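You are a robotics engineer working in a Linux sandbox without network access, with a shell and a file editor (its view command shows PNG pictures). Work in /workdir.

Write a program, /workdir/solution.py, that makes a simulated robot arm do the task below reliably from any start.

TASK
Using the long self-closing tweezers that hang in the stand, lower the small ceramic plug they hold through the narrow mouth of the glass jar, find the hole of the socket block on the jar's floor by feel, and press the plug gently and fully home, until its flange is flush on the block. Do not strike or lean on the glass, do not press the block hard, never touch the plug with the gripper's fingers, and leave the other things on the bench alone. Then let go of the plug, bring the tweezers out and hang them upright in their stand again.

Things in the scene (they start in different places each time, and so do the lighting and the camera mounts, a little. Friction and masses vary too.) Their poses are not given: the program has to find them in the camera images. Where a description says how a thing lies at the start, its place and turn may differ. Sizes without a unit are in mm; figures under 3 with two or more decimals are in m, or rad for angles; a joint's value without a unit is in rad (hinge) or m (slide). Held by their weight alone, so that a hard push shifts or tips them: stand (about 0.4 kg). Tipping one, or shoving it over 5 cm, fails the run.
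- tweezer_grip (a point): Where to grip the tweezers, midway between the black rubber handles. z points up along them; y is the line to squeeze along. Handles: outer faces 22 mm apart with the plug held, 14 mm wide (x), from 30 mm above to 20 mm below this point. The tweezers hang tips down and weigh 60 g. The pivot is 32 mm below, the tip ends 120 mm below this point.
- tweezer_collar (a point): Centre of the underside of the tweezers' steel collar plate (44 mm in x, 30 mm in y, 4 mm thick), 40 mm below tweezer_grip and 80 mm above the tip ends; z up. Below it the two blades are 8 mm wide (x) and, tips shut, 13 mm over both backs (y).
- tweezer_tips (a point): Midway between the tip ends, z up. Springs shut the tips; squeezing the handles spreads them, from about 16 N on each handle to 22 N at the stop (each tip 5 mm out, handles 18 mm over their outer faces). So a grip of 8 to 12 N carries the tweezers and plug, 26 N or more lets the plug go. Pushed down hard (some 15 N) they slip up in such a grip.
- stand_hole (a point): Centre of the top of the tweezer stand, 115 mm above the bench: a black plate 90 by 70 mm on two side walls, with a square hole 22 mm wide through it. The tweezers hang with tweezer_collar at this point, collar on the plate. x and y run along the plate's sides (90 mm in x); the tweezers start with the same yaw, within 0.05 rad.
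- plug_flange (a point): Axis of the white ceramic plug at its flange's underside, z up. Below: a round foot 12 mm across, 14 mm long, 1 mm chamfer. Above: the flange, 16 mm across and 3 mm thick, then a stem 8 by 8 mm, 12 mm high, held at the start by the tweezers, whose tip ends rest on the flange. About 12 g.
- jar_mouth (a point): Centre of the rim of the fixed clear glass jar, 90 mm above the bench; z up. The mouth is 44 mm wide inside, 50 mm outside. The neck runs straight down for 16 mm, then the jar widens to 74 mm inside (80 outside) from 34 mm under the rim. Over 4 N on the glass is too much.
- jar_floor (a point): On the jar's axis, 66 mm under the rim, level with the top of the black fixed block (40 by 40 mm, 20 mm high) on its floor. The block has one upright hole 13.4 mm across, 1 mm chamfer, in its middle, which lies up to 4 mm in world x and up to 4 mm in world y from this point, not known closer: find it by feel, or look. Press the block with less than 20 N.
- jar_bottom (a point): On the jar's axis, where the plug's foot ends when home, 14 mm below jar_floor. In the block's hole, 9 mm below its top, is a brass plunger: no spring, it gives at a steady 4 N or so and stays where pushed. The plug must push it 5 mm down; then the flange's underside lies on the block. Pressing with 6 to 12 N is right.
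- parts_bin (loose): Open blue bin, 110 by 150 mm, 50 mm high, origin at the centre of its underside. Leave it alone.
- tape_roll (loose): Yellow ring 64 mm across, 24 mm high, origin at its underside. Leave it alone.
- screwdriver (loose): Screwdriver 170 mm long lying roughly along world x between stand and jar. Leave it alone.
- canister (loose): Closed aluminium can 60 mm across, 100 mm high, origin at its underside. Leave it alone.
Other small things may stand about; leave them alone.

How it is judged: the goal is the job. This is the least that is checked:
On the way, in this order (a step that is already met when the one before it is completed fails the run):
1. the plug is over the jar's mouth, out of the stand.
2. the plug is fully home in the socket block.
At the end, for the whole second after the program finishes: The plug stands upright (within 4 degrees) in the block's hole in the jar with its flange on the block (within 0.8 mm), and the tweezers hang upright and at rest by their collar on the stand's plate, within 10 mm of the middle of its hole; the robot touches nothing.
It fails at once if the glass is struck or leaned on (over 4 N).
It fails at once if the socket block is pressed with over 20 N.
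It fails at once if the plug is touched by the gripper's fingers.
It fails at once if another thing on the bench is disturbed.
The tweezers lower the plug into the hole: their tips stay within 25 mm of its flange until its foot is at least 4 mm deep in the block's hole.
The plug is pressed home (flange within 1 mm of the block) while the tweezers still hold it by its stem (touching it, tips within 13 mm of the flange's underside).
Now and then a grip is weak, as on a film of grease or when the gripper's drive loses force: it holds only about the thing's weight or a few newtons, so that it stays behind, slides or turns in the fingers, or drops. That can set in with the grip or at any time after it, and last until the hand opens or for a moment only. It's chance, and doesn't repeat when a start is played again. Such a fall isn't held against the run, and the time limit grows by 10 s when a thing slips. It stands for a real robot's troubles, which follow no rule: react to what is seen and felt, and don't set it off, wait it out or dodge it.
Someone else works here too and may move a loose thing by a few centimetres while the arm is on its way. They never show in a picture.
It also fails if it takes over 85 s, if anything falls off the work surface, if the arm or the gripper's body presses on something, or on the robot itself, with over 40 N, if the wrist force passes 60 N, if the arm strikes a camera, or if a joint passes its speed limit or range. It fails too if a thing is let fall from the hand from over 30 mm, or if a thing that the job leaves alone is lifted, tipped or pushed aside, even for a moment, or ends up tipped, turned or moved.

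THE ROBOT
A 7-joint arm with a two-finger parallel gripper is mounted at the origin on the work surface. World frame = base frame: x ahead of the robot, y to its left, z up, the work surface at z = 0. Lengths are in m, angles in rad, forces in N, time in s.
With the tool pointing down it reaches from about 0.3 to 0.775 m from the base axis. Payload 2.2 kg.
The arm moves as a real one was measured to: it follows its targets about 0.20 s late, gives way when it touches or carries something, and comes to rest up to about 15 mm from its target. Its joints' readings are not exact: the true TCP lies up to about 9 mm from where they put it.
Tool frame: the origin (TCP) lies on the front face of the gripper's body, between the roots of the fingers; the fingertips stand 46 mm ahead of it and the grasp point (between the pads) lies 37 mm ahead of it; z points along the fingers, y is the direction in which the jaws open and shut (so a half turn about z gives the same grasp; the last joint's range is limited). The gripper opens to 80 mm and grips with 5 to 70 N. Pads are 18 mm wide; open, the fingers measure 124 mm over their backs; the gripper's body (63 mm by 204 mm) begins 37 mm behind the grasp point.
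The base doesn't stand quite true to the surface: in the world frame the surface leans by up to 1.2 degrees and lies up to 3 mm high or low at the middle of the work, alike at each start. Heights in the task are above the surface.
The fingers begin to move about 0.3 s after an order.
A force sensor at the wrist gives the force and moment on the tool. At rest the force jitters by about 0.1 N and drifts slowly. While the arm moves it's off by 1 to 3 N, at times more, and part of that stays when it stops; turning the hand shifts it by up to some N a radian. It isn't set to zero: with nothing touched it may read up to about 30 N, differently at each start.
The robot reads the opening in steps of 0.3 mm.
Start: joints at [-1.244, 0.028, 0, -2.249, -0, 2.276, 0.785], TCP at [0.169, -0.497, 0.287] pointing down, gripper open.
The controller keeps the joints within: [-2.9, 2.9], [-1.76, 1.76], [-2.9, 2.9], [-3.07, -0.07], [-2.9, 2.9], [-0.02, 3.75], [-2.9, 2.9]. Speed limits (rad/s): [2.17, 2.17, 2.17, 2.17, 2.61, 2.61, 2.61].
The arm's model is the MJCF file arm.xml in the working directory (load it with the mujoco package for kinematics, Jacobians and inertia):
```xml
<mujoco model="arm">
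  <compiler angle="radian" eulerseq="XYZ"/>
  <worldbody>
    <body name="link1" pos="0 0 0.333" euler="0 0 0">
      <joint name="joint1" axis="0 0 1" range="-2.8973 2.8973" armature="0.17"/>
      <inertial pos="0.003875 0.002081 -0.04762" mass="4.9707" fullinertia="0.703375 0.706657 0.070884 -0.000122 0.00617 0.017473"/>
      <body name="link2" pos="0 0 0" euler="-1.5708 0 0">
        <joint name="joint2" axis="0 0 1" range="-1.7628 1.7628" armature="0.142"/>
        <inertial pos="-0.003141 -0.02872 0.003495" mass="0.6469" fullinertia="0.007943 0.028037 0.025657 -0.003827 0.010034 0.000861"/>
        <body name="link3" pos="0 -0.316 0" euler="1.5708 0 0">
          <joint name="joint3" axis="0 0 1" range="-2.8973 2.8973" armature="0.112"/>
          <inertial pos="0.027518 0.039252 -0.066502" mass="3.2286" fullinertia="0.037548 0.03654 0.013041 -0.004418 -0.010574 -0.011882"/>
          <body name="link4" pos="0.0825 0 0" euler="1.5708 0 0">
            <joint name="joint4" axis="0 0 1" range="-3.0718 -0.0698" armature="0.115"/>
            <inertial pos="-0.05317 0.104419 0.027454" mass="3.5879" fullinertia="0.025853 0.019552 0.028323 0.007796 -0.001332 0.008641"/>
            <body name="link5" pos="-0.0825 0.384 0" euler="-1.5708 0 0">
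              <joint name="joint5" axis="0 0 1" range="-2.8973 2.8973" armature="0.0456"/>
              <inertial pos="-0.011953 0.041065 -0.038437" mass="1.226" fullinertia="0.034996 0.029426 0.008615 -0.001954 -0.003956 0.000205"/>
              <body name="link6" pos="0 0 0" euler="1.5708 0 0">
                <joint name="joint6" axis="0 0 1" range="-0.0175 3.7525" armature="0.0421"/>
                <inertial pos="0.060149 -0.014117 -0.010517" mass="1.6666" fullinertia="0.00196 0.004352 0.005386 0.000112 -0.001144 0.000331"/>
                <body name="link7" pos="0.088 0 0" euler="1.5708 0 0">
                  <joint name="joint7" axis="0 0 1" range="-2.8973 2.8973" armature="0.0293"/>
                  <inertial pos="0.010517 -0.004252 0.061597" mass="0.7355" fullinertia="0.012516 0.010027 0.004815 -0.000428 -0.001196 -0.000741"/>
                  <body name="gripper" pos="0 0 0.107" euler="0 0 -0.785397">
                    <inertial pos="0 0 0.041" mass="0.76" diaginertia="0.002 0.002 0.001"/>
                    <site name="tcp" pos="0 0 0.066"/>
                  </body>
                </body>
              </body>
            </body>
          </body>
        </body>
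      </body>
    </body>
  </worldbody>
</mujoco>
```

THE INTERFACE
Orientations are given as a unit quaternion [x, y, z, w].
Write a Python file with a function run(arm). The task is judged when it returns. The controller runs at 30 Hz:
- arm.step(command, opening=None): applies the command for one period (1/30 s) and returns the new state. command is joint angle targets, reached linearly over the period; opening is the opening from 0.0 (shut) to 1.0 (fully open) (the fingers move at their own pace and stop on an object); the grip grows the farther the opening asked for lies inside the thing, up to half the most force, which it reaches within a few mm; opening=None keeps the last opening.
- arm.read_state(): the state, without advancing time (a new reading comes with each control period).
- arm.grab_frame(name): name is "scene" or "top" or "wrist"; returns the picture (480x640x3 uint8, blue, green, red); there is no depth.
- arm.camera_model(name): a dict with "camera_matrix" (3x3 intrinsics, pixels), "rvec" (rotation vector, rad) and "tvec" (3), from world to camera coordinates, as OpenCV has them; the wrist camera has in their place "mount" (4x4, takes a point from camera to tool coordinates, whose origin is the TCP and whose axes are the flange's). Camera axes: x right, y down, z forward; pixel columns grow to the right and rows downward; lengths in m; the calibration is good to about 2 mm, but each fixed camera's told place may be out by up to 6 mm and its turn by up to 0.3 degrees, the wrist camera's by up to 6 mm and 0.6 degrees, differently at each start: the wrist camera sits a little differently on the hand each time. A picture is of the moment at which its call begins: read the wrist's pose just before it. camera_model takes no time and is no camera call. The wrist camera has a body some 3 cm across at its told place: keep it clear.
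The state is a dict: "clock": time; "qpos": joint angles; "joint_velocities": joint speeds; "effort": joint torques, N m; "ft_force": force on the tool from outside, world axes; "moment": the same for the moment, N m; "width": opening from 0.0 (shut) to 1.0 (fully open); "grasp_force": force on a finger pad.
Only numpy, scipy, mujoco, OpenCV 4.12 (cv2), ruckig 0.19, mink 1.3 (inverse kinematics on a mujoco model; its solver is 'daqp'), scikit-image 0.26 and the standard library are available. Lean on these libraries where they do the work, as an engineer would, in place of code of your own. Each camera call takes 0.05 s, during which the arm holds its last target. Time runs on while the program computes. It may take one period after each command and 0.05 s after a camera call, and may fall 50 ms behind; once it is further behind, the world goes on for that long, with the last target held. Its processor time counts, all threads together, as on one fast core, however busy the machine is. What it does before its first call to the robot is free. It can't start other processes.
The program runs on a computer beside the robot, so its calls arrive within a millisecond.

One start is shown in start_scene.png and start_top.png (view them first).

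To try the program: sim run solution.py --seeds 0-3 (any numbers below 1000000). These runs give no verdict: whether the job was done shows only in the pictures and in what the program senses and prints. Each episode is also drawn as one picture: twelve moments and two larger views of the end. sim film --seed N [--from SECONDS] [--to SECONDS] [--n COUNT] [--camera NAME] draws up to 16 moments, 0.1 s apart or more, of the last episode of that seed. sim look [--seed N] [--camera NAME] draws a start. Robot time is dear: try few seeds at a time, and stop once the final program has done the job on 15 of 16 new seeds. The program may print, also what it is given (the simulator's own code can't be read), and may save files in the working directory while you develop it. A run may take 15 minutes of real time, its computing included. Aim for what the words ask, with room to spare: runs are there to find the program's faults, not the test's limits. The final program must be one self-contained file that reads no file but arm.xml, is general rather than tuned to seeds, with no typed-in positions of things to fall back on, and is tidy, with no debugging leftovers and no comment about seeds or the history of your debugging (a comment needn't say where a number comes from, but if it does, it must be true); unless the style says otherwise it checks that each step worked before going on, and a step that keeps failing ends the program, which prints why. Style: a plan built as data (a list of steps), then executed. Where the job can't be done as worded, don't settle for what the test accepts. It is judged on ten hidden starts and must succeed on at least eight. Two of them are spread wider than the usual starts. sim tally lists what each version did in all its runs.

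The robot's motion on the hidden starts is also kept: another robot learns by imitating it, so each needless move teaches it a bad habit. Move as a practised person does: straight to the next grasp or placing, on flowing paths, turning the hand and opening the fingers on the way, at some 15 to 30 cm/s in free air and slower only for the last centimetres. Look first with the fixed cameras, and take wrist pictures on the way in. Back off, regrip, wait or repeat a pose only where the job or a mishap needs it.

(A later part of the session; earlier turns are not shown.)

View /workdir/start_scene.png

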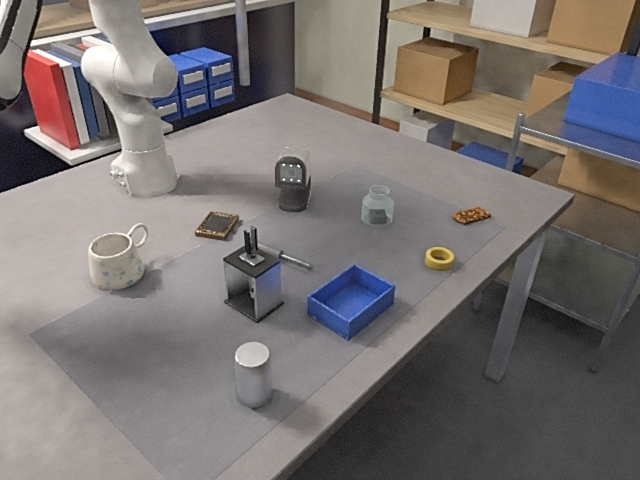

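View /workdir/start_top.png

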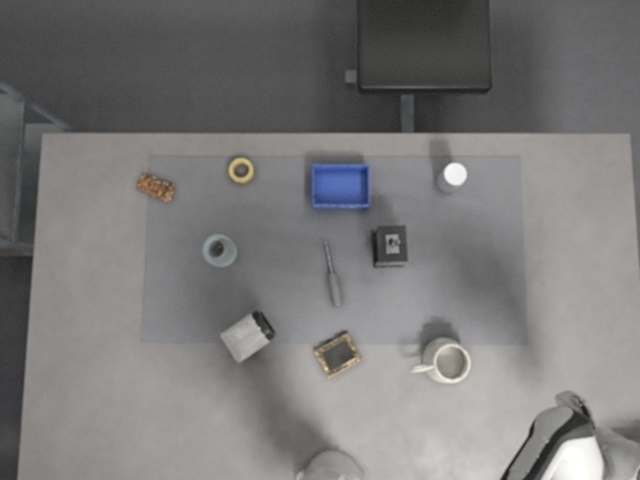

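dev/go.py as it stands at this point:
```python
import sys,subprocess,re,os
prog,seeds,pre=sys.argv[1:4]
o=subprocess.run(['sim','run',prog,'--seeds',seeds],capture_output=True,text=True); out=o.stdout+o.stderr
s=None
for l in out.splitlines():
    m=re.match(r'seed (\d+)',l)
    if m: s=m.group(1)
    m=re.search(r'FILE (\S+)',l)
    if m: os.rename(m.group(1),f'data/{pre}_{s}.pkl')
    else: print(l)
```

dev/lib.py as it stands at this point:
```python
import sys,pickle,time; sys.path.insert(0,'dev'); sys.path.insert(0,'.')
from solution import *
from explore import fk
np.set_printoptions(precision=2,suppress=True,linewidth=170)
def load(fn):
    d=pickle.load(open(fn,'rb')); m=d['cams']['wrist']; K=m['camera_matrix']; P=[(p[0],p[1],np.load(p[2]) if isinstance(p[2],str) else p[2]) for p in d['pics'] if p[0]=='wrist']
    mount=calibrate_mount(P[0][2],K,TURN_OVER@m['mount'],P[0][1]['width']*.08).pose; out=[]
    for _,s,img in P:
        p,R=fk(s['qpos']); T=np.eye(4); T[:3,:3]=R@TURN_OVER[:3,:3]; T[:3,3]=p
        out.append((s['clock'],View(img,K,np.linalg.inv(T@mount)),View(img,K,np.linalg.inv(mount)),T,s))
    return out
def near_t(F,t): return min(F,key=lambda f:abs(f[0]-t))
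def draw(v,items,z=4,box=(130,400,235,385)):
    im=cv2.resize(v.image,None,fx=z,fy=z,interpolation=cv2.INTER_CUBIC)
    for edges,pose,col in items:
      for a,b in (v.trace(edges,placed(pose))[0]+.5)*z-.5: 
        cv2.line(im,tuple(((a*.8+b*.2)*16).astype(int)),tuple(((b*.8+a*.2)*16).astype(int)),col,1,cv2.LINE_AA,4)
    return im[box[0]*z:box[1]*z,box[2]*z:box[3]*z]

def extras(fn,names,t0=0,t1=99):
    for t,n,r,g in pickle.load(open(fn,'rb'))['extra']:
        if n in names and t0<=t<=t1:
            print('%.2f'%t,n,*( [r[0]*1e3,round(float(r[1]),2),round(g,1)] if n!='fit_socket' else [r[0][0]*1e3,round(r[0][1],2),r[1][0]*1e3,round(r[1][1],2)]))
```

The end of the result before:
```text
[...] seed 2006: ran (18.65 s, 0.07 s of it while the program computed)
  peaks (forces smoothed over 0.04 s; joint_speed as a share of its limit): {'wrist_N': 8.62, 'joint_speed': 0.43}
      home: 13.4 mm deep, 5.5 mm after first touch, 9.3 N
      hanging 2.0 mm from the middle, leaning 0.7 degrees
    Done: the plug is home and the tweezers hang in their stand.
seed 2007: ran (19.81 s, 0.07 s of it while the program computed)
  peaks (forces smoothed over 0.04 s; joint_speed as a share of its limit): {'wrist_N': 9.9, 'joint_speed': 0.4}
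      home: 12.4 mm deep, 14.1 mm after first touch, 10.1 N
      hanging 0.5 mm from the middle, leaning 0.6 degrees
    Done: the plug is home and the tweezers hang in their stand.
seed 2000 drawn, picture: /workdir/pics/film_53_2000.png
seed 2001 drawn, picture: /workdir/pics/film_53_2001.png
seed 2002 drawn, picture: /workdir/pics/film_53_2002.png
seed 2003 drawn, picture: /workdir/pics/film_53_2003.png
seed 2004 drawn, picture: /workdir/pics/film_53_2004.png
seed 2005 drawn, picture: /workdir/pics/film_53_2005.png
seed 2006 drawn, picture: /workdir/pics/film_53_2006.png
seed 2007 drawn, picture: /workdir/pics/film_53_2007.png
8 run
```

```bash
cd /workdir; sim film --seed 2003 --from 3.0 --to 5.4 --n 9 --camera wrist; python dev/go.py dev/dbg.py 2001 r | head -24; python dev/go.py dev/dbg.py 2003 r | head -24;  python - <<'E'
import sys; sys.path.insert(0,'dev')
from lib import *
extras('data/r_2001.pkl',('fit_socket','fit_held'),5,10)
extras('data/r_2003.pkl',('fit_hanging','fit_held'),2,6)
E
```

```text
picture: /workdir/pics/part_2_2003.png
seed 2001: ran (25.88 s, 0.07 s of it while the program computed)
  peaks (forces smoothed over 0.04 s; joint_speed as a share of its limit): {'wrist_N': 9.88, 'joint_speed': 0.33}
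  printed:
      0.0 s  survey
      0.2 s  reach
      4.0 s  grip
          held [ -0.7   0.  -36.7   0.    1.5   3.1] off [  0.2   0.9  39.9 -33.6] stand [527.9 192.1 116.6 490.9]
      4.7 s  lift_out
          held [ -0.6   0.1 -34.5   1.8   1.5   3.1] 9.2
      5.8 s  lower_into_jar
          held [ -0.6   0.2 -34.4  -1.  -15.1   4.1] hole [ 557.3 -218.    18.9] 6 [1.3 0.9 2.5]
      8.8 s  press
          foot-hole (hand) [ 1.6 -0.6  1.7] touch -2.2 side [-0.4 -0. ]
      failed: the plug stopped -1.7 mm deep
     10.5 s  feel_beside
     11.1 s  press
          foot-hole (hand) [-2.9  2.3  2. ] touch -2.2 side [-0.5  0.5]
      failed: the plug stopped -2.0 mm deep
     13.1 s  feel_beside
     13.8 s  press
          foot-hole (hand) [-3.5  0.9  1.8] touch -2.2 side [-0.8 -0.1]
      failed: the plug stopped -1.8 mm deep
     15.8 s  feel_beside
     17.4 s  press
seed 2003: ran (17.08 s, 0.07 s of it while the program computed)
  peaks (forces smoothed over 0.04 s; joint_speed as a share of its limit): {'wrist_N': 10.89, 'joint_speed': 0.31}
  printed:
      0.0 s  survey
      0.2 s  reach
      3.9 s  grip
          held [ -0.8   0.  -36.2   0.   -9.7   3.5] off [ 0.  -1.5 40.1 -9.9] stand [556.  153.  117.6 477.7]
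      4.5 s  lift_out
          held [ -0.7  -0.  -35.3  -0.9  -9.7   3.5] 9.2
      5.7 s  lower_into_jar
          held [ -0.8   0.1 -35.4  -0.9 -13.9   6. ] hole [ 395.7 -209.5   20. ] 8 [1.1 0.2 0.4]
      8.7 s  press
      home: 12.4 mm deep, 14.1 mm after first touch, 11.5 N
          foot-hole (hand) [  1.    0.5 -12.4] touch -1.7 side [-1.5  1.3]
     10.2 s  release_plug
     10.6 s  withdraw
     11.1 s  check_plug
     11.3 s  hang
          collar-stand [ 0.6 -0.5  1.2] [ -0.8  -0.2 -35.1   0.6 -15.2   1.1]
     14.6 s  let_go
     15.0 s  clear_off
      hanging 1.4 mm from the middle, leaning 0.8 degrees
    Done: the plug is home and the tweezers hang in their stand.
          held support min/median 0.66 0.81
5.07 fit_held [ -0.64   0.18 -33.7   -0.66 -54.17   8.05] 0.82 9.2
5.25 fit_held [ -0.67   0.18 -33.81  -0.68 -50.49   7.75] 0.84 9.2
5.43 fit_held [ -0.69   0.16 -33.85  -0.46 -49.95   5.95] 0.75 9.2
5.62 fit_held [ -0.63   0.15 -34.45   1.81 -14.37   4.21] 0.69 9.2
5.83 fit_held [ -0.66   0.15 -34.49   1.08 -14.6    4.18] 0.74 9.2
6.05 fit_held [ -0.7    0.16 -34.55   0.73 -13.83   4.22] 0.74 9.2
6.27 fit_held [ -0.61   0.14 -34.37  -0.69 -14.86   3.81] 0.8 9.2
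6.48 fit_held [ -0.63   0.13 -34.39   0.51 -14.38   3.92] 0.78 9.2
6.70 fit_held [ -0.63   0.14 -34.38  -1.36 -14.47   3.83] 0.8 9.2
6.92 fit_held [ -0.61   0.14 -34.33  -1.28 -14.83   3.88] 0.8 9.2
7.13 fit_held [ -0.62   0.15 -34.34  -1.68 -14.83   3.66] 0.8 9.2
7.13 fit_socket [ 561.92 -222.23   19.93] 0.55 [ 559.18 -222.02   19.94  632.62] 0.57
7.35 fit_held [ -0.62   0.15 -34.35  -1.45 -14.87   4.  ] 0.8 9.2
7.35 fit_socket [ 560.6  -222.91   17.83] 0.49 [ 558.33 -222.98   17.83  645.75] 0.74
7.53 fit_held [ -0.63   0.16 -34.4   -1.47 -15.03   3.69] 0.8 9.2
7.53 fit_socket [ 564.54 -219.62   31.44] 0.37 [ 562.63 -219.58   31.43  691.94] 0.85
7.72 fit_held [ -0.61   0.15 -34.4   -1.32 -14.8    3.95] 0.8 9.3
7.72 fit_socket [ 562.77 -219.74   25.56] 0.43 [ 559.31 -221.04   25.54  690.97] 0.68
7.90 fit_held [ -0.57   0.16 -34.44  -0.95 -15.48   4.02] 0.8 9.2
7.90 fit_socket [ 560.02 -219.97   18.89] 0.72 [ 560.19 -218.48   18.88  710.11] 0.66
8.08 fit_held [ -0.58   0.17 -34.46  -0.79 -15.13   4.06] 0.8 9.2
8.08 fit_socket [ 559.68 -219.47   18.88] 0.73 [ 559.29 -218.34   18.89  693.57] 0.72
8.27 fit_held [ -0.59   0.15 -34.35  -1.25 -15.2    4.07] 0.8 9.2
8.27 fit_socket [ 559.65 -218.71   19.66] 0.68 [ 557.96 -218.64   19.63  690.53] 0.79
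8.45 fit_held [ -0.57   0.15 -34.38  -1.79 -14.79   4.06] 0.8 9.2
8.63 fit_held [ -0.61   0.17 -34.39  -1.04 -14.89   4.16] 0.8 9.2
9.12 fit_held [ -0.6    0.18 -34.34  -1.08 -11.42   4.46] 0.8 9.3
9.60 fit_held [ -0.53   0.14 -34.34  -1.95 -10.86   5.93] 0.86 9.3
2.92 fit_hanging [532.74 133.15 159.89 434.54 -15.05   0.99] 0.41 0.0
3.10 fit_hanging [555.24 150.26 159.52 396.88   5.29   2.32] 0.45 0.0
3.28 fit_hanging [556.25 151.02 157.6  469.3  -10.97   8.47] 0.66 0.0
3.47 fit_hanging [556.16 151.26 157.45 468.36  -9.51   3.59] 0.86 0.0
3.65 fit_hanging [555.99 151.48 157.75 467.76  -8.07   3.53] 0.82 0.0
4.83 fit_held [ -0.84  -0.08 -35.27   0.16 -28.31  -2.7 ] 0.74 9.2
4.92 fit_held [ -0.83  -0.18 -35.25  -0.35 -26.66  -2.63] 0.76 9.2
5.10 fit_held [ -0.81  -0.04 -35.48   0.89 -19.49  -1.53] 0.74 9.2
5.28 fit_held [ -0.78  -0.16 -35.38   0.46 -19.13  -3.39] 0.72 9.2
5.47 fit_held [ -0.73  -0.01 -35.33  -0.91 -13.61   6.33] 0.78 9.2
5.68 fit_held [ -0.69   0.   -35.26  -0.19 -13.44   6.1 ] 0.87 9.2
5.90 fit_held [ -0.66  -0.02 -35.22  -0.18 -13.48   6.26] 0.89 9.2
```

```bash
cd /workdir; python - <<'E'
import sys; sys.path.insert(0,'dev')
from lib import *
F=load('data/r_2001.pkl'); ex=pickle.load(open('data/r_2001.pkl','rb'))['extra']; ims=[]
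for e in [e for e in ex if e[1]=='fit_socket'][2:7:2]:
    f=near_t(F,e[0]-.05); ims.append(draw(f[1],[(RIM_EDGES,e[2][0][0],(0,255,0)),(BLOCK_EDGES,e[2][1][0],(0,0,255))],4,(130,300,250,370)))
ims.append(draw(near_t(F,10.3)[1],[],4,(160,330,250,370)))
top=np.hstack(ims); ims=[]
F=load('data/r_2003.pkl'); ex=pickle.load(open('data/r_2003.pkl','rb'))['extra']; extras('data/r_2003.pkl',('fit_socket',))
for e in [e for e in ex if e[1]=='fit_socket'][-7::2]:
    f=near_t(F,e[0]-.05); ims.append(draw(f[1],[(RIM_EDGES,e[2][0][0],(0,255,0)),(BLOCK_EDGES,e[2][1][0],(0,0,255))],4,(130,300,250,370)))
cv2.imwrite('m.png',np.vstack([top,np.hstack(ims)]))
E
```

View /workdir/m.png

View /workdir/pics/part_2_2003.png

```text
6.77 fit_socket [ 402.32 -211.32   19.75] 0.95 [ 399.82 -209.79   19.74  118.95] 0.64
6.98 fit_socket [ 401.67 -211.79   19.87] 0.92 [ 395.49 -214.43   19.86 1441.66] 0.47
7.20 fit_socket [ 400.75 -212.13   19.8 ] 0.86 [ 397.24 -211.11   19.79  151.94] 0.71
7.42 fit_socket [ 400.22 -212.08   20.12] 0.77 [ 398.59 -211.65   20.11   96.14] 0.52
7.60 fit_socket [ 399.95 -212.14   19.53] 0.77 [ 395.62 -211.65   19.52  129.01] 0.69
7.78 fit_socket [ 400.09 -211.78   19.97] 0.76 [ 398.3  -210.83   19.98  120.45] 0.64
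7.97 fit_socket [ 399.91 -211.24   20.  ] 0.8 [ 395.81 -210.49   20.     97.31] 0.66
8.15 fit_socket [ 399.94 -210.66   20.69] 0.82 [ 396.09 -210.21   20.67  135.38] 0.67
```

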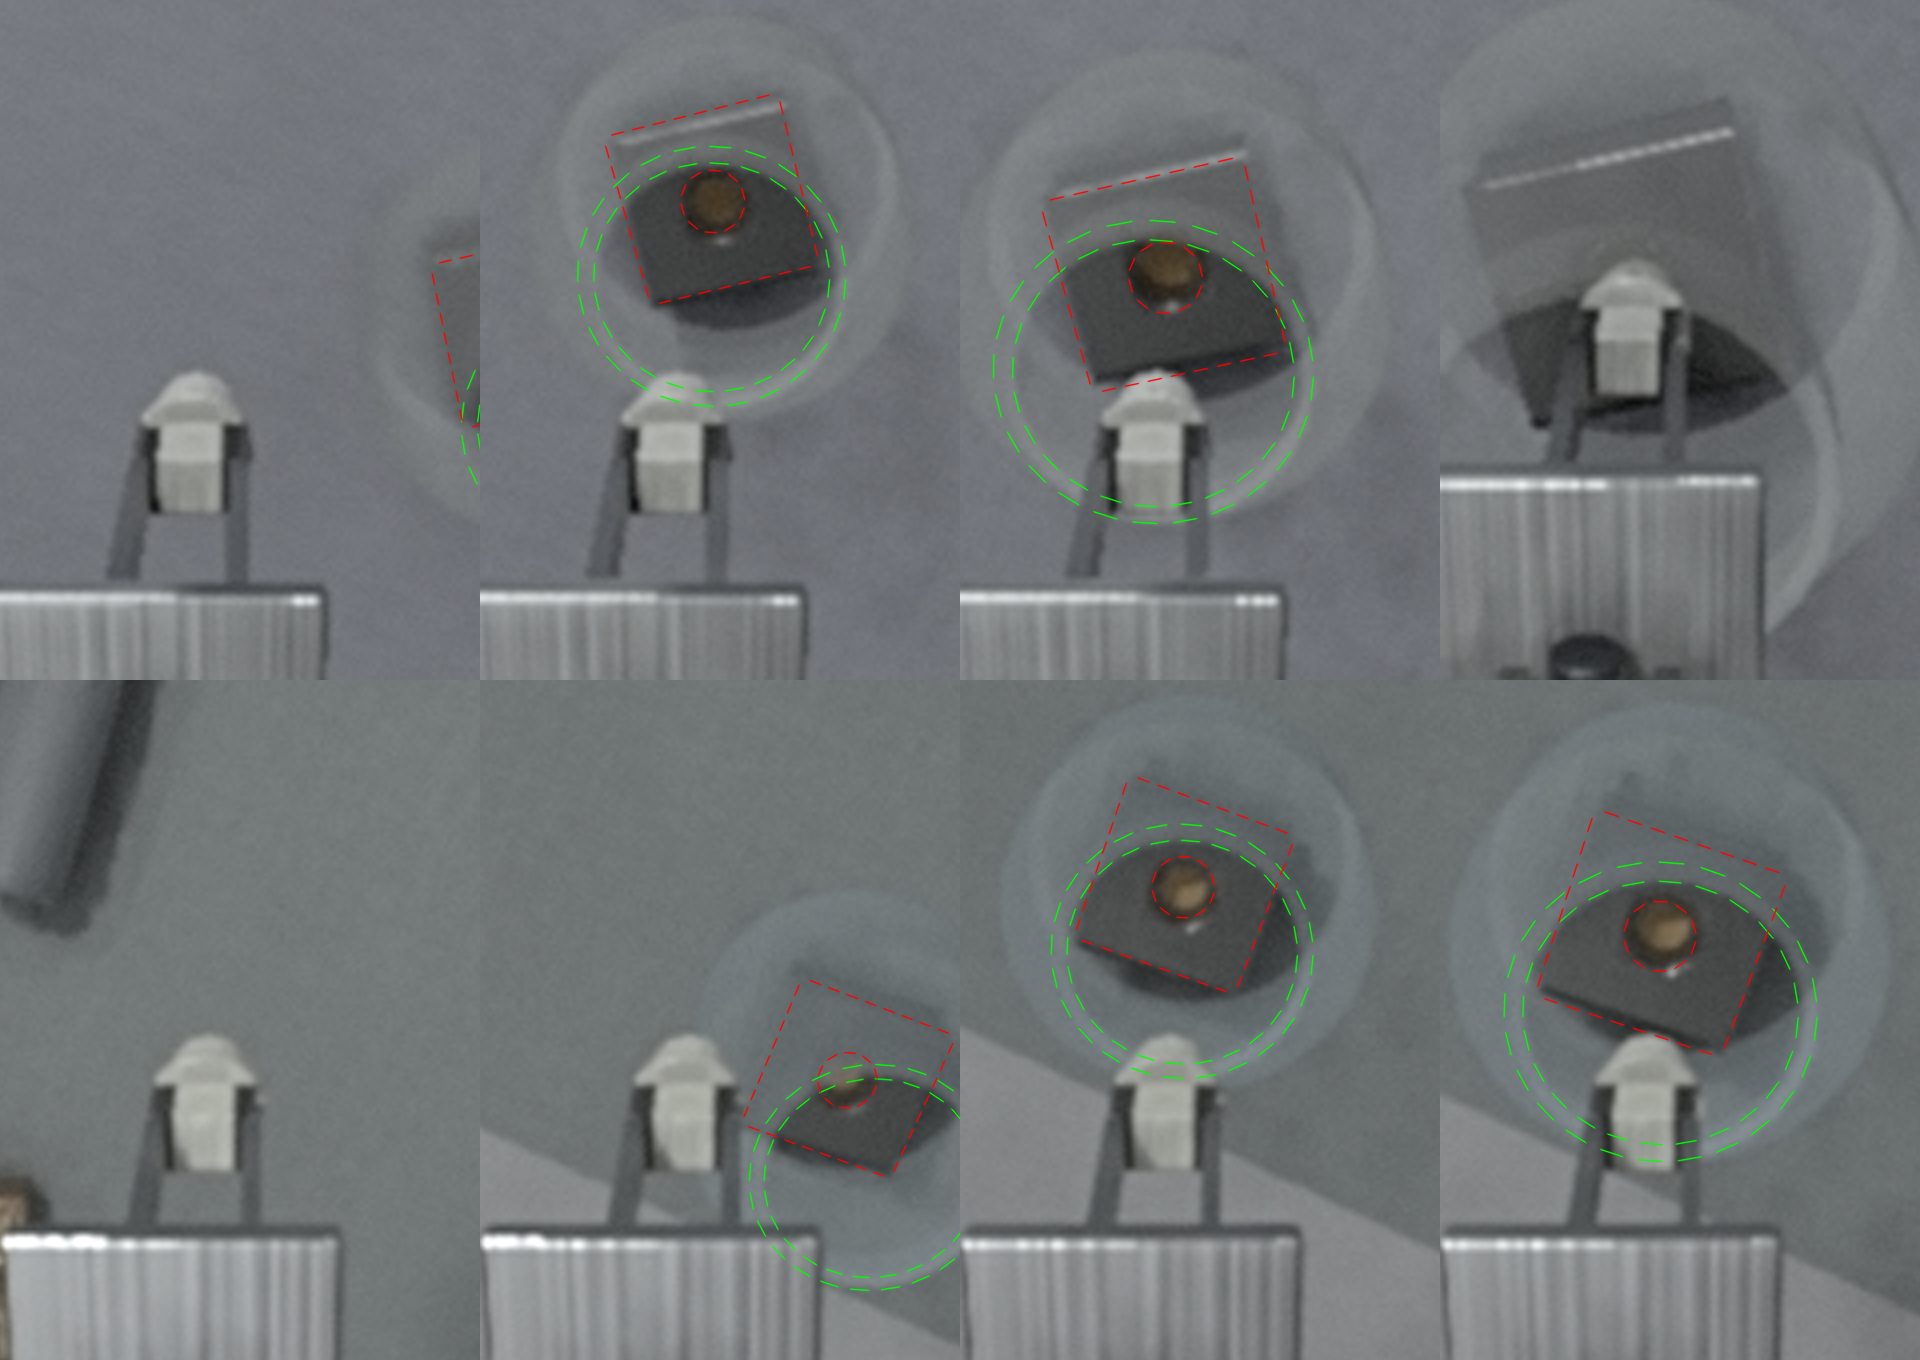

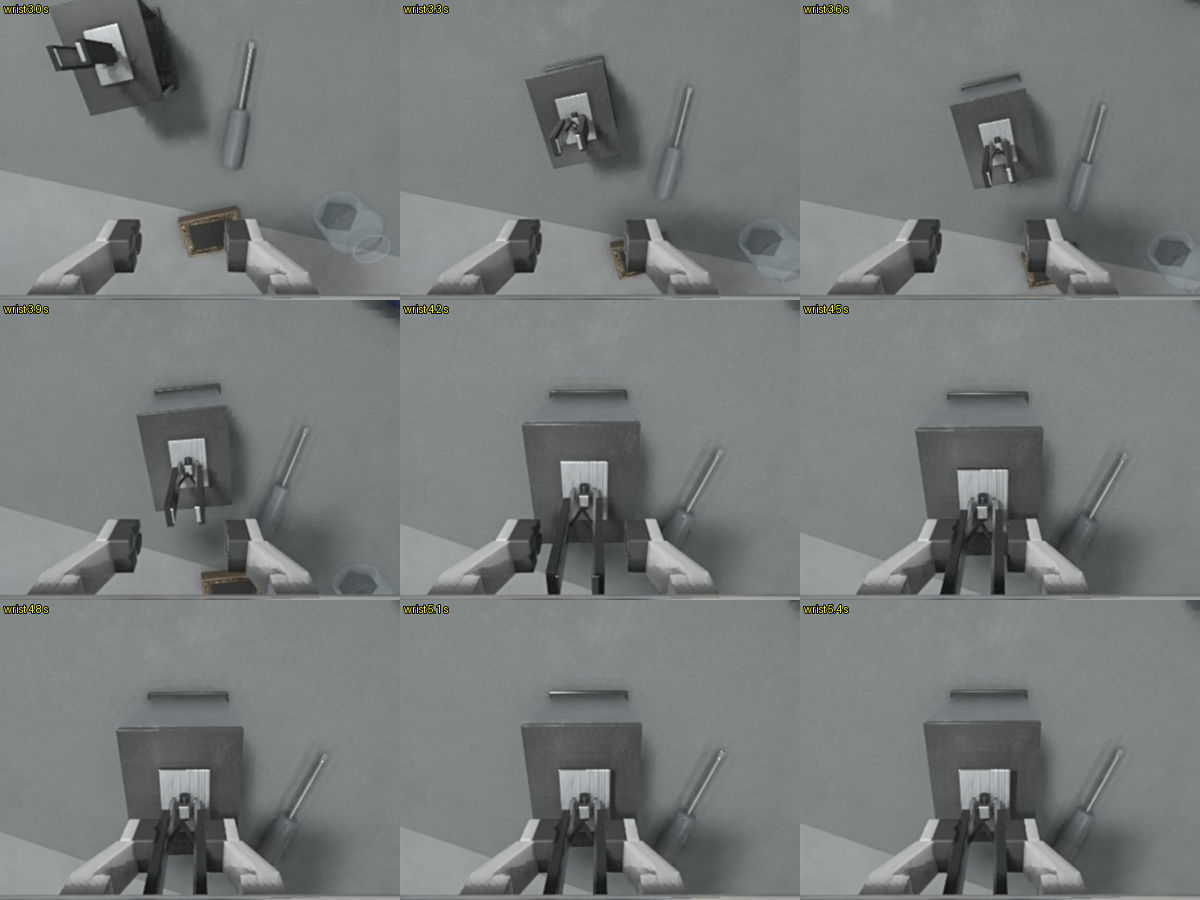

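```bash
cd /workdir && sim tally; wc -l src/*.py; cat src/d_things.py
```

```bash
cd /workdir && cat src/e_job.py
```

```bash
cd /workdir && cat src/a_head.py src/b_edges.py; cat dev/lib.py dev/dbg.py dev/go.py; ls dev data
```

```text
version 1, dev/probe.py: 2 runs, on seeds 0-1; peak wrist force 0 N, highest fall 0 mm, largest shift of a thing to be left alone 0 mm
version 2, dev/probe.py: 16 runs, on seeds 0-15; peak wrist force 0 N, highest fall 0 mm, largest shift of a thing to be left alone 0 mm
version 3, dev/explore.py: 1 runs, on seeds 0; peak wrist force 1 N, highest fall 0 mm, largest shift of a thing to be left alone 0 mm
version 4, dev/ex2.py: 1 runs, on seeds 0; peak wrist force 2 N, highest fall 3 mm, largest shift of a thing to be left alone 0 mm
version 5, dev/dbg.py: 3 runs, on seeds 1-2; peak wrist force 9 N, highest fall 0 mm, largest shift of a thing to be left alone 0 mm
version 6, dev/dbg.py: 2 runs, on seeds 3-4; peak wrist force 11 N, highest fall 4 mm, largest shift of a thing to be left alone 0 mm
version 7, dev/dbg.py: 1 runs, on seeds 3; peak wrist force 9 N, highest fall 1 mm, largest shift of a thing to be left alone 0 mm
version 8, dev/dbg.py: 10 runs, on seeds 5-10; peak wrist force 16 N, highest fall 6 mm, largest shift of a thing to be left alone 0 mm
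version 9, dev/dbg.py: 11 runs, on seeds 6,10,2001,2003; peak wrist force 14 N, highest fall 124 mm, largest shift of a thing to be left alone 0 mm
version 10, solution.py as it stands: 8 runs, on seeds 2000-2007; peak wrist force 10 N, highest fall 5 mm, largest shift of a thing to be left alone 0 mm
   68 src/a_head.py
  146 src/b_edges.py
  208 src/c_motion.py
  203 src/d_things.py
  658 src/e_job.py
 1283 total
# ---------------------------------------------------------------------------------------------
# Finding the things (outlines are in mm)
# ---------------------------------------------------------------------------------------------

# A fingertip's black pad in the hand frame, with y counted from its gripping face.
PAD = np.concatenate([
    line((8.6, 1.5, -44.7), (8.6, 8.5, -44.7), 4, (0, 0, 1)),
    line((8.6, 8.9, -43.5), (8.6, 8.9, -31), 4, (0, -1, 0)),
    line((-8.6, 0, -36), (-8.6, 0, -31), 2, (0, 1, 0)),
    line((-8.6, 0, -44), (-8.6, 0, -41), 1, (0, 1, 0)),
    line((-8.6, 1.5, -30.8), (-8.6, 7, -30.8), 2, (0, 0, -1))])

# The stand about stand_hole.
PLATE_EDGES = mirrored(line((-43, 35, 0), (43, 35, 0), 10), line((-45, 14, 0), (-45, 34, 0), 4),
                       line((45, 0, -2), (45, 33, -2), 4))
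EMPTY_STAND_EDGES = np.concatenate([PLATE_EDGES, mirrored(
    line((-10, 11.3, 0), (10, 11.3, 0), 3), line((11.3, 0, 0), (11.3, 10, 0), 2))])

# The tweezers about tweezer_grip.  Repeating an edge adds to its weight.
COLLAR_EDGES = mirrored(line((21.7, 0, -36), (21.7, 13, -36), 3, (1, 0, 0)),
                        line((0, 14.8, -36), (20, 14.8, -36), 3))
HANDLE_EDGES = mirrored(line((7, 10.8, -19), (7, 10.8, -12), 2, (0, -1, 0)),
                        line((7, 7.1, -19), (7, 7.1, 10), 3, (0, 1, 0)),
                        *[line((7, 7.6, -19.7), (7, 10.4, -19.7), 1, (0, 0, 1))] * 4)
HANDLE_TOP_EDGES = mirrored(line((7, 10.8, -10), (7, 10.8, 28), 4, (0, -1, 0)),
                            line((-6, 10.8, 30), (6, 10.8, 30), 2, (0, -1, 0)),
                            *[line((-7, 8, 30), (-7, 10.4, 30), 1, (1, 0, 0))] * 3)
TIP_EDGES = mirrored(*[line((4, 4.5, -120), (4, 6, -120), 1, (0, 0, 1))] * 4,
                     line((4, 4.1, -119), (4, 4.1, -109), 2, (0, 1, 0)),
                     line((4, 4.1, -108), (-3, 4.1, -108), 2, (0, 1, 0)))
STANDING_EDGES = np.concatenate([COLLAR_EDGES, HANDLE_EDGES, HANDLE_TOP_EDGES])
OCCUPIED_STAND_EDGES = np.concatenate([PLATE_EDGES, moved(COLLAR_EDGES, (0, 0, COLLAR))])

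# The jar about jar_floor; the block and the seated plug's flange about the mouth of the hole.
# The rim's outline is taken half a wall thickness below its top.
RIM_EDGES = np.concatenate([circle(22, 64.5, 24, 1), circle(25, 64.5, 24, -1)])
BLOCK_EDGES = np.concatenate([
    mirrored(line((-19, 20, 0), (19, 20, 0), 8), line((20, 0, 0), (20, 19, 0), 4),
             line((-20, 0, 0), (-20, 19, 0), 4)),
    circle(7.2, 0, 10)])
FLANGE_EDGES = circle(8, 2, 12, -1)

BENCH_CORNER = (0.2, -0.55)     # the part of the bench that is searched: the arm's reach
BENCH_SIZE = (0.6, 1.1)


def fixed_view(arm, name):
    model = arm.camera_model(name)
    extrinsics = np.c_[cv2.Rodrigues(np.array(model["rvec"], float))[0], np.ravel(model["tvec"])]
    return View(arm.grab_frame(name), np.array(model["camera_matrix"]),
                np.r_[extrinsics, [[0, 0, 0, 1]]])


def calibrate_mount(image, intrinsics, mount, width):
    """The hand-from-camera transform that puts the pads where the picture shows them."""
    pad = PAD.copy()
    pad[:, :2, 1] += width / 2
    pads = mirrored(pad)
    view = View(image, intrinsics, np.linalg.inv(mount))
    pose = view.search(pads, [np.zeros(4)], grid((10, 1), (9, 1), (10, 1)), 1.5, 0.3)
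    fit = view.fit(pads, pose, [5 * MM] * 3 + [0.01], (4, 3, 2))
    return Fit(np.linalg.inv(placed(fit.pose)) @ mount, fit.support)


def ring_around(values, radius):
    """The map shifted by `radius` cells in ten directions."""
    turns = np.arange(10) * np.pi / 5
    return np.array([cv2.warpAffine(values, np.float32([[1, 0, dx], [0, 1, dy]]), values.shape[::-1],
                                    borderMode=cv2.BORDER_REPLICATE)
                     for dx, dy in radius * np.c_[np.cos(turns), np.sin(turns)]])


def spot_plunger(view, corner, size, cell):
    """The best small brass-coloured spot with even surroundings, and its score."""
    colours = view.overhead(corner, size, cell)
    warmth = colours[..., 2] - colours[..., :2].mean(axis=2)
    warmth = cv2.GaussianBlur(warmth, (0, 0), 3.6 * MM / cell)
    ring = ring_around(warmth, 28 * MM / cell)
    shade = ring_around(cv2.GaussianBlur(colours.mean(axis=2), (0, 0), 3.6 * MM / cell), 28 * MM / cell)
    score = warmth - ring.max(axis=0) - 0.5 * np.ptp(ring, axis=0)
    score -= 0.2 * np.maximum(np.ptp(shade, axis=0) - 0.4, 0)
    close_by = ring_around(warmth, 17 * MM / cell).max(axis=0)
    score -= np.maximum(close_by - (warmth + ring.mean(axis=0)) / 2, 0)
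    score -= np.maximum(ring.mean(axis=0) - np.median(warmth) - 0.03, 0)
    _, best, _, (column, row) = cv2.minMaxLoc(score)
    return np.add(corner, (column * cell, row * cell, 0)), best


def spot_stand(top, scene):
    """Pose of the dark plate with the bright collar in its middle that both cameras agree on."""
    cell, yaws = 3 * MM, np.radians(np.arange(-90, 90, 7.5))
    brightness = top.overhead((*BENCH_CORNER, PLATE_HEIGHT), BENCH_SIZE, cell).max(axis=2)
    x, y = np.meshgrid(*[np.arange(-22, 23) * cell] * 2)

    def frame(yaw, outer, inner):
        u, v = np.abs(x * np.cos(yaw) + y * np.sin(yaw)), np.abs(y * np.cos(yaw) - x * np.sin(yaw))
        masks = [np.clip(0.5 - np.maximum(u - a * MM, v - b * MM) / cell, 0, 1)
                 for a, b in (outer, inner)]
        return (masks[0] - masks[1]) / np.sum(masks[0] - masks[1])

    scores = np.array([
        cv2.filter2D(brightness, -1, (frame(yaw, (22, 15), (10, 15)) + frame(yaw, (53, 43), (45, 35)))
                     / 2 - frame(yaw, (45, 35), (22, 15)), borderType=cv2.BORDER_REPLICATE)
        for yaw in yaws])
    peaks, candidates = scores.max(axis=0), []
    for _ in range(4):
        _, score, _, (column, row) = cv2.minMaxLoc(peaks)
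        cv2.circle(peaks, (column, row), 15, -1.0, -1)
        pose = np.r_[np.add(BENCH_CORNER, (column * cell, row * cell)), PLATE_HEIGHT,
                     yaws[np.argmax(scores[:, row, column])]]
        aside = scene.search(OCCUPIED_STAND_EDGES, [pose + (0, 0, 0, turn) for turn in (-0.13, 0, 0.13)],
                             grid((18, 2), (18, 2), (0, 1)), 0.8, 0.3)
        support = scene.fit(OCCUPIED_STAND_EDGES, aside, [5 * MM] * 3 + [0.1], (2, 2), 0.3).support
        candidates.append(Fit(pose, score * support))
    return max(candidates, key=lambda candidate: candidate.support)


def fit_stand(view, guess, spread):
    """The stand with the tweezers in it, searched up to `spread` mm from the guess."""
    if spread:
        poses = [guess + (0, 0, 0, turn) for turn in (-0.14, -0.07, 0, 0.07, 0.14)]
        guess = view.search(OCCUPIED_STAND_EDGES, poses, grid((spread, 3), (spread, 3), (8, 8)), 2.5)
    return view.fit(PLATE_EDGES, guess, [10 * MM] * 3 + [0.1])


def fit_empty_stand(view, known):
    """The stand at its known height: where it was, or else where it has been moved to."""
    sigmas = [5 * MM, 5 * MM, 0.1 * MM, 0.03]
    fit = view.fit(EMPTY_STAND_EDGES, known, sigmas, (6, 3, 2))
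    if fit.support > 0.6:
        return fit
    poses = [known + (0, 0, 0, turn) for turn in np.arange(-0.21, 0.22, 0.07)]
    guess = view.search(EMPTY_STAND_EDGES, poses, grid((48, 2.5), (48, 2.5), (0, 1)), 2.0)
    shifted = view.fit(EMPTY_STAND_EDGES, guess, sigmas)
    return shifted if shifted.support > fit.support + 0.15 else fit


def fit_hanging(view, stand, turn):
    """The tweezers hanging in the stand, turned by about `turn` against it."""
    poses = [np.r_[stand + (0, 0, COLLAR, turn + more), 0, 0] for more in (-0.08, 0, 0.08)]
    guess = view.search(STANDING_EDGES, poses, grid((7, 1), (5, 1), (0, 1)), 1.2)
    return view.fit(STANDING_EDGES, guess, [3 * MM, 3 * MM, 0.5 * MM, 0.05, 0.012, 0.012], (4, 3, 2))


def fit_in_jar(view, hole, yaw):
    """The tweezers standing on the plug or the block, upright or leaning on the jar's neck."""
    leans = np.arange(-0.36, 0.37, 0.06)
    angles = [(yaw + turn, pitch, roll)
              for turn in np.arange(-0.4, 0.41, 0.2) for pitch in leans for roll in leans]
    poses = [np.r_[down(np.r_[hole, turned], -TIPS - 9 * MM), turned] for turned in angles]
    guess = view.search(STANDING_EDGES, poses, grid((14, 2), (14, 2), (9, 4.5)), 2.0)
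    return view.fit(STANDING_EDGES, guess, [5 * MM] * 3 + [0.2, 0.1, 0.1], (6, 4, 3, 2))


def held_edges(spread, with_tips):
    """What the wrist camera sees of the held tweezers when each tip is `spread` out."""
    blades = np.concatenate([HANDLE_EDGES] + [TIP_EDGES] * with_tips)
    y, z = blades[:, :2, 1], blades[:, :2, 2]
    y += np.sign(y) * spread * (-z - PIVOT) / (TIPS - PIVOT)
    return np.concatenate([COLLAR_EDGES, blades])


def fit_held(view, edges, last, anchor):
    """The tweezers in the hand frame.  They mostly slide and swing; the rest stays near `anchor`."""
    sigmas = [0.4 * MM, 0.5 * MM, 3 * MM, 0.01, 0.04, 0.01]
    poses = [np.r_[anchor[:2], last[2], anchor[3], last[4] + swing, anchor[5]]
             for swing in np.arange(-0.06, 0.061, 0.015)]
    guess = view.search(edges, poses, grid((0, 1), (0, 1), (3, 0.75)), 1.2)
    fit = view.fit(edges, guess, sigmas, (3, 2, 2))
    if fit.support > 0.75:
        return fit
    poses = [np.r_[0, anchor[1], -GRASP_POINT - 12 * MM, anchor[3], pitch, anchor[5]]
             for pitch in np.arange(-0.4, 0.41, 0.025)]
    guess = view.search(edges, poses, grid((8, 2), (0, 1), (21, 1.5)), 1.3)
    slipped = view.fit(edges, guess, [2 * MM] + sigmas[1:], (4, 2, 2))
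    return slipped if slipped.support > fit.support + 0.15 else fit


def brass_centre(view, hole):
    """The hole's mouth, from the part of the plunger seen through it, and how brassy that is."""
    cell, half = 0.5 * MM, 14 * MM
    for _ in range(2):
        middle = hole - (0, 0, PLUNGER_DEPTH / 2)
        colours = np.exp(view.overhead(middle - (half, half, 0), (2 * half, 2 * half), cell))
        brass = cv2.GaussianBlur(colours[..., 2] - colours[..., 0], (0, 0), 1.5)
        brass -= np.median(brass)
        moments = cv2.moments(np.clip(brass / brass.max() - 0.3, 0, 0.25))
        hole = hole + np.r_[np.array([moments["m10"], moments["m01"]]) / moments["m00"] * cell - half, 0]
    return hole, brass.max()


def fit_socket(view, hole):
    """The jar's axis at the height of the block's top, and the block's pose, with their support."""
    hole, _ = brass_centre(view, hole)
    guess = view.search(RIM_EDGES, [hole], grid((7, 1), (7, 1), (12, 2)), 1.0, 0.08)
    jar = view.fit(RIM_EDGES, guess, [10 * MM] * 3, (2, 2), 0.05)
    hole, _ = brass_centre(view, view.on_level(view.project(hole), jar.pose[2]))
    poses = [np.r_[hole, yaw] for yaw in np.radians(np.arange(0, 90, 4))]
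    guess = view.search(BLOCK_EDGES, poses, grid((2, 1), (2, 1), (0, 1)), 1.0, 0.08)
    block = view.fit(BLOCK_EDGES, guess, [2 * MM, 2 * MM, 0.3 * MM, 0.05], (2, 2), 0.05)
    return jar, block if block.support > 0.45 else Fit(np.r_[hole, 0], block.support)
```

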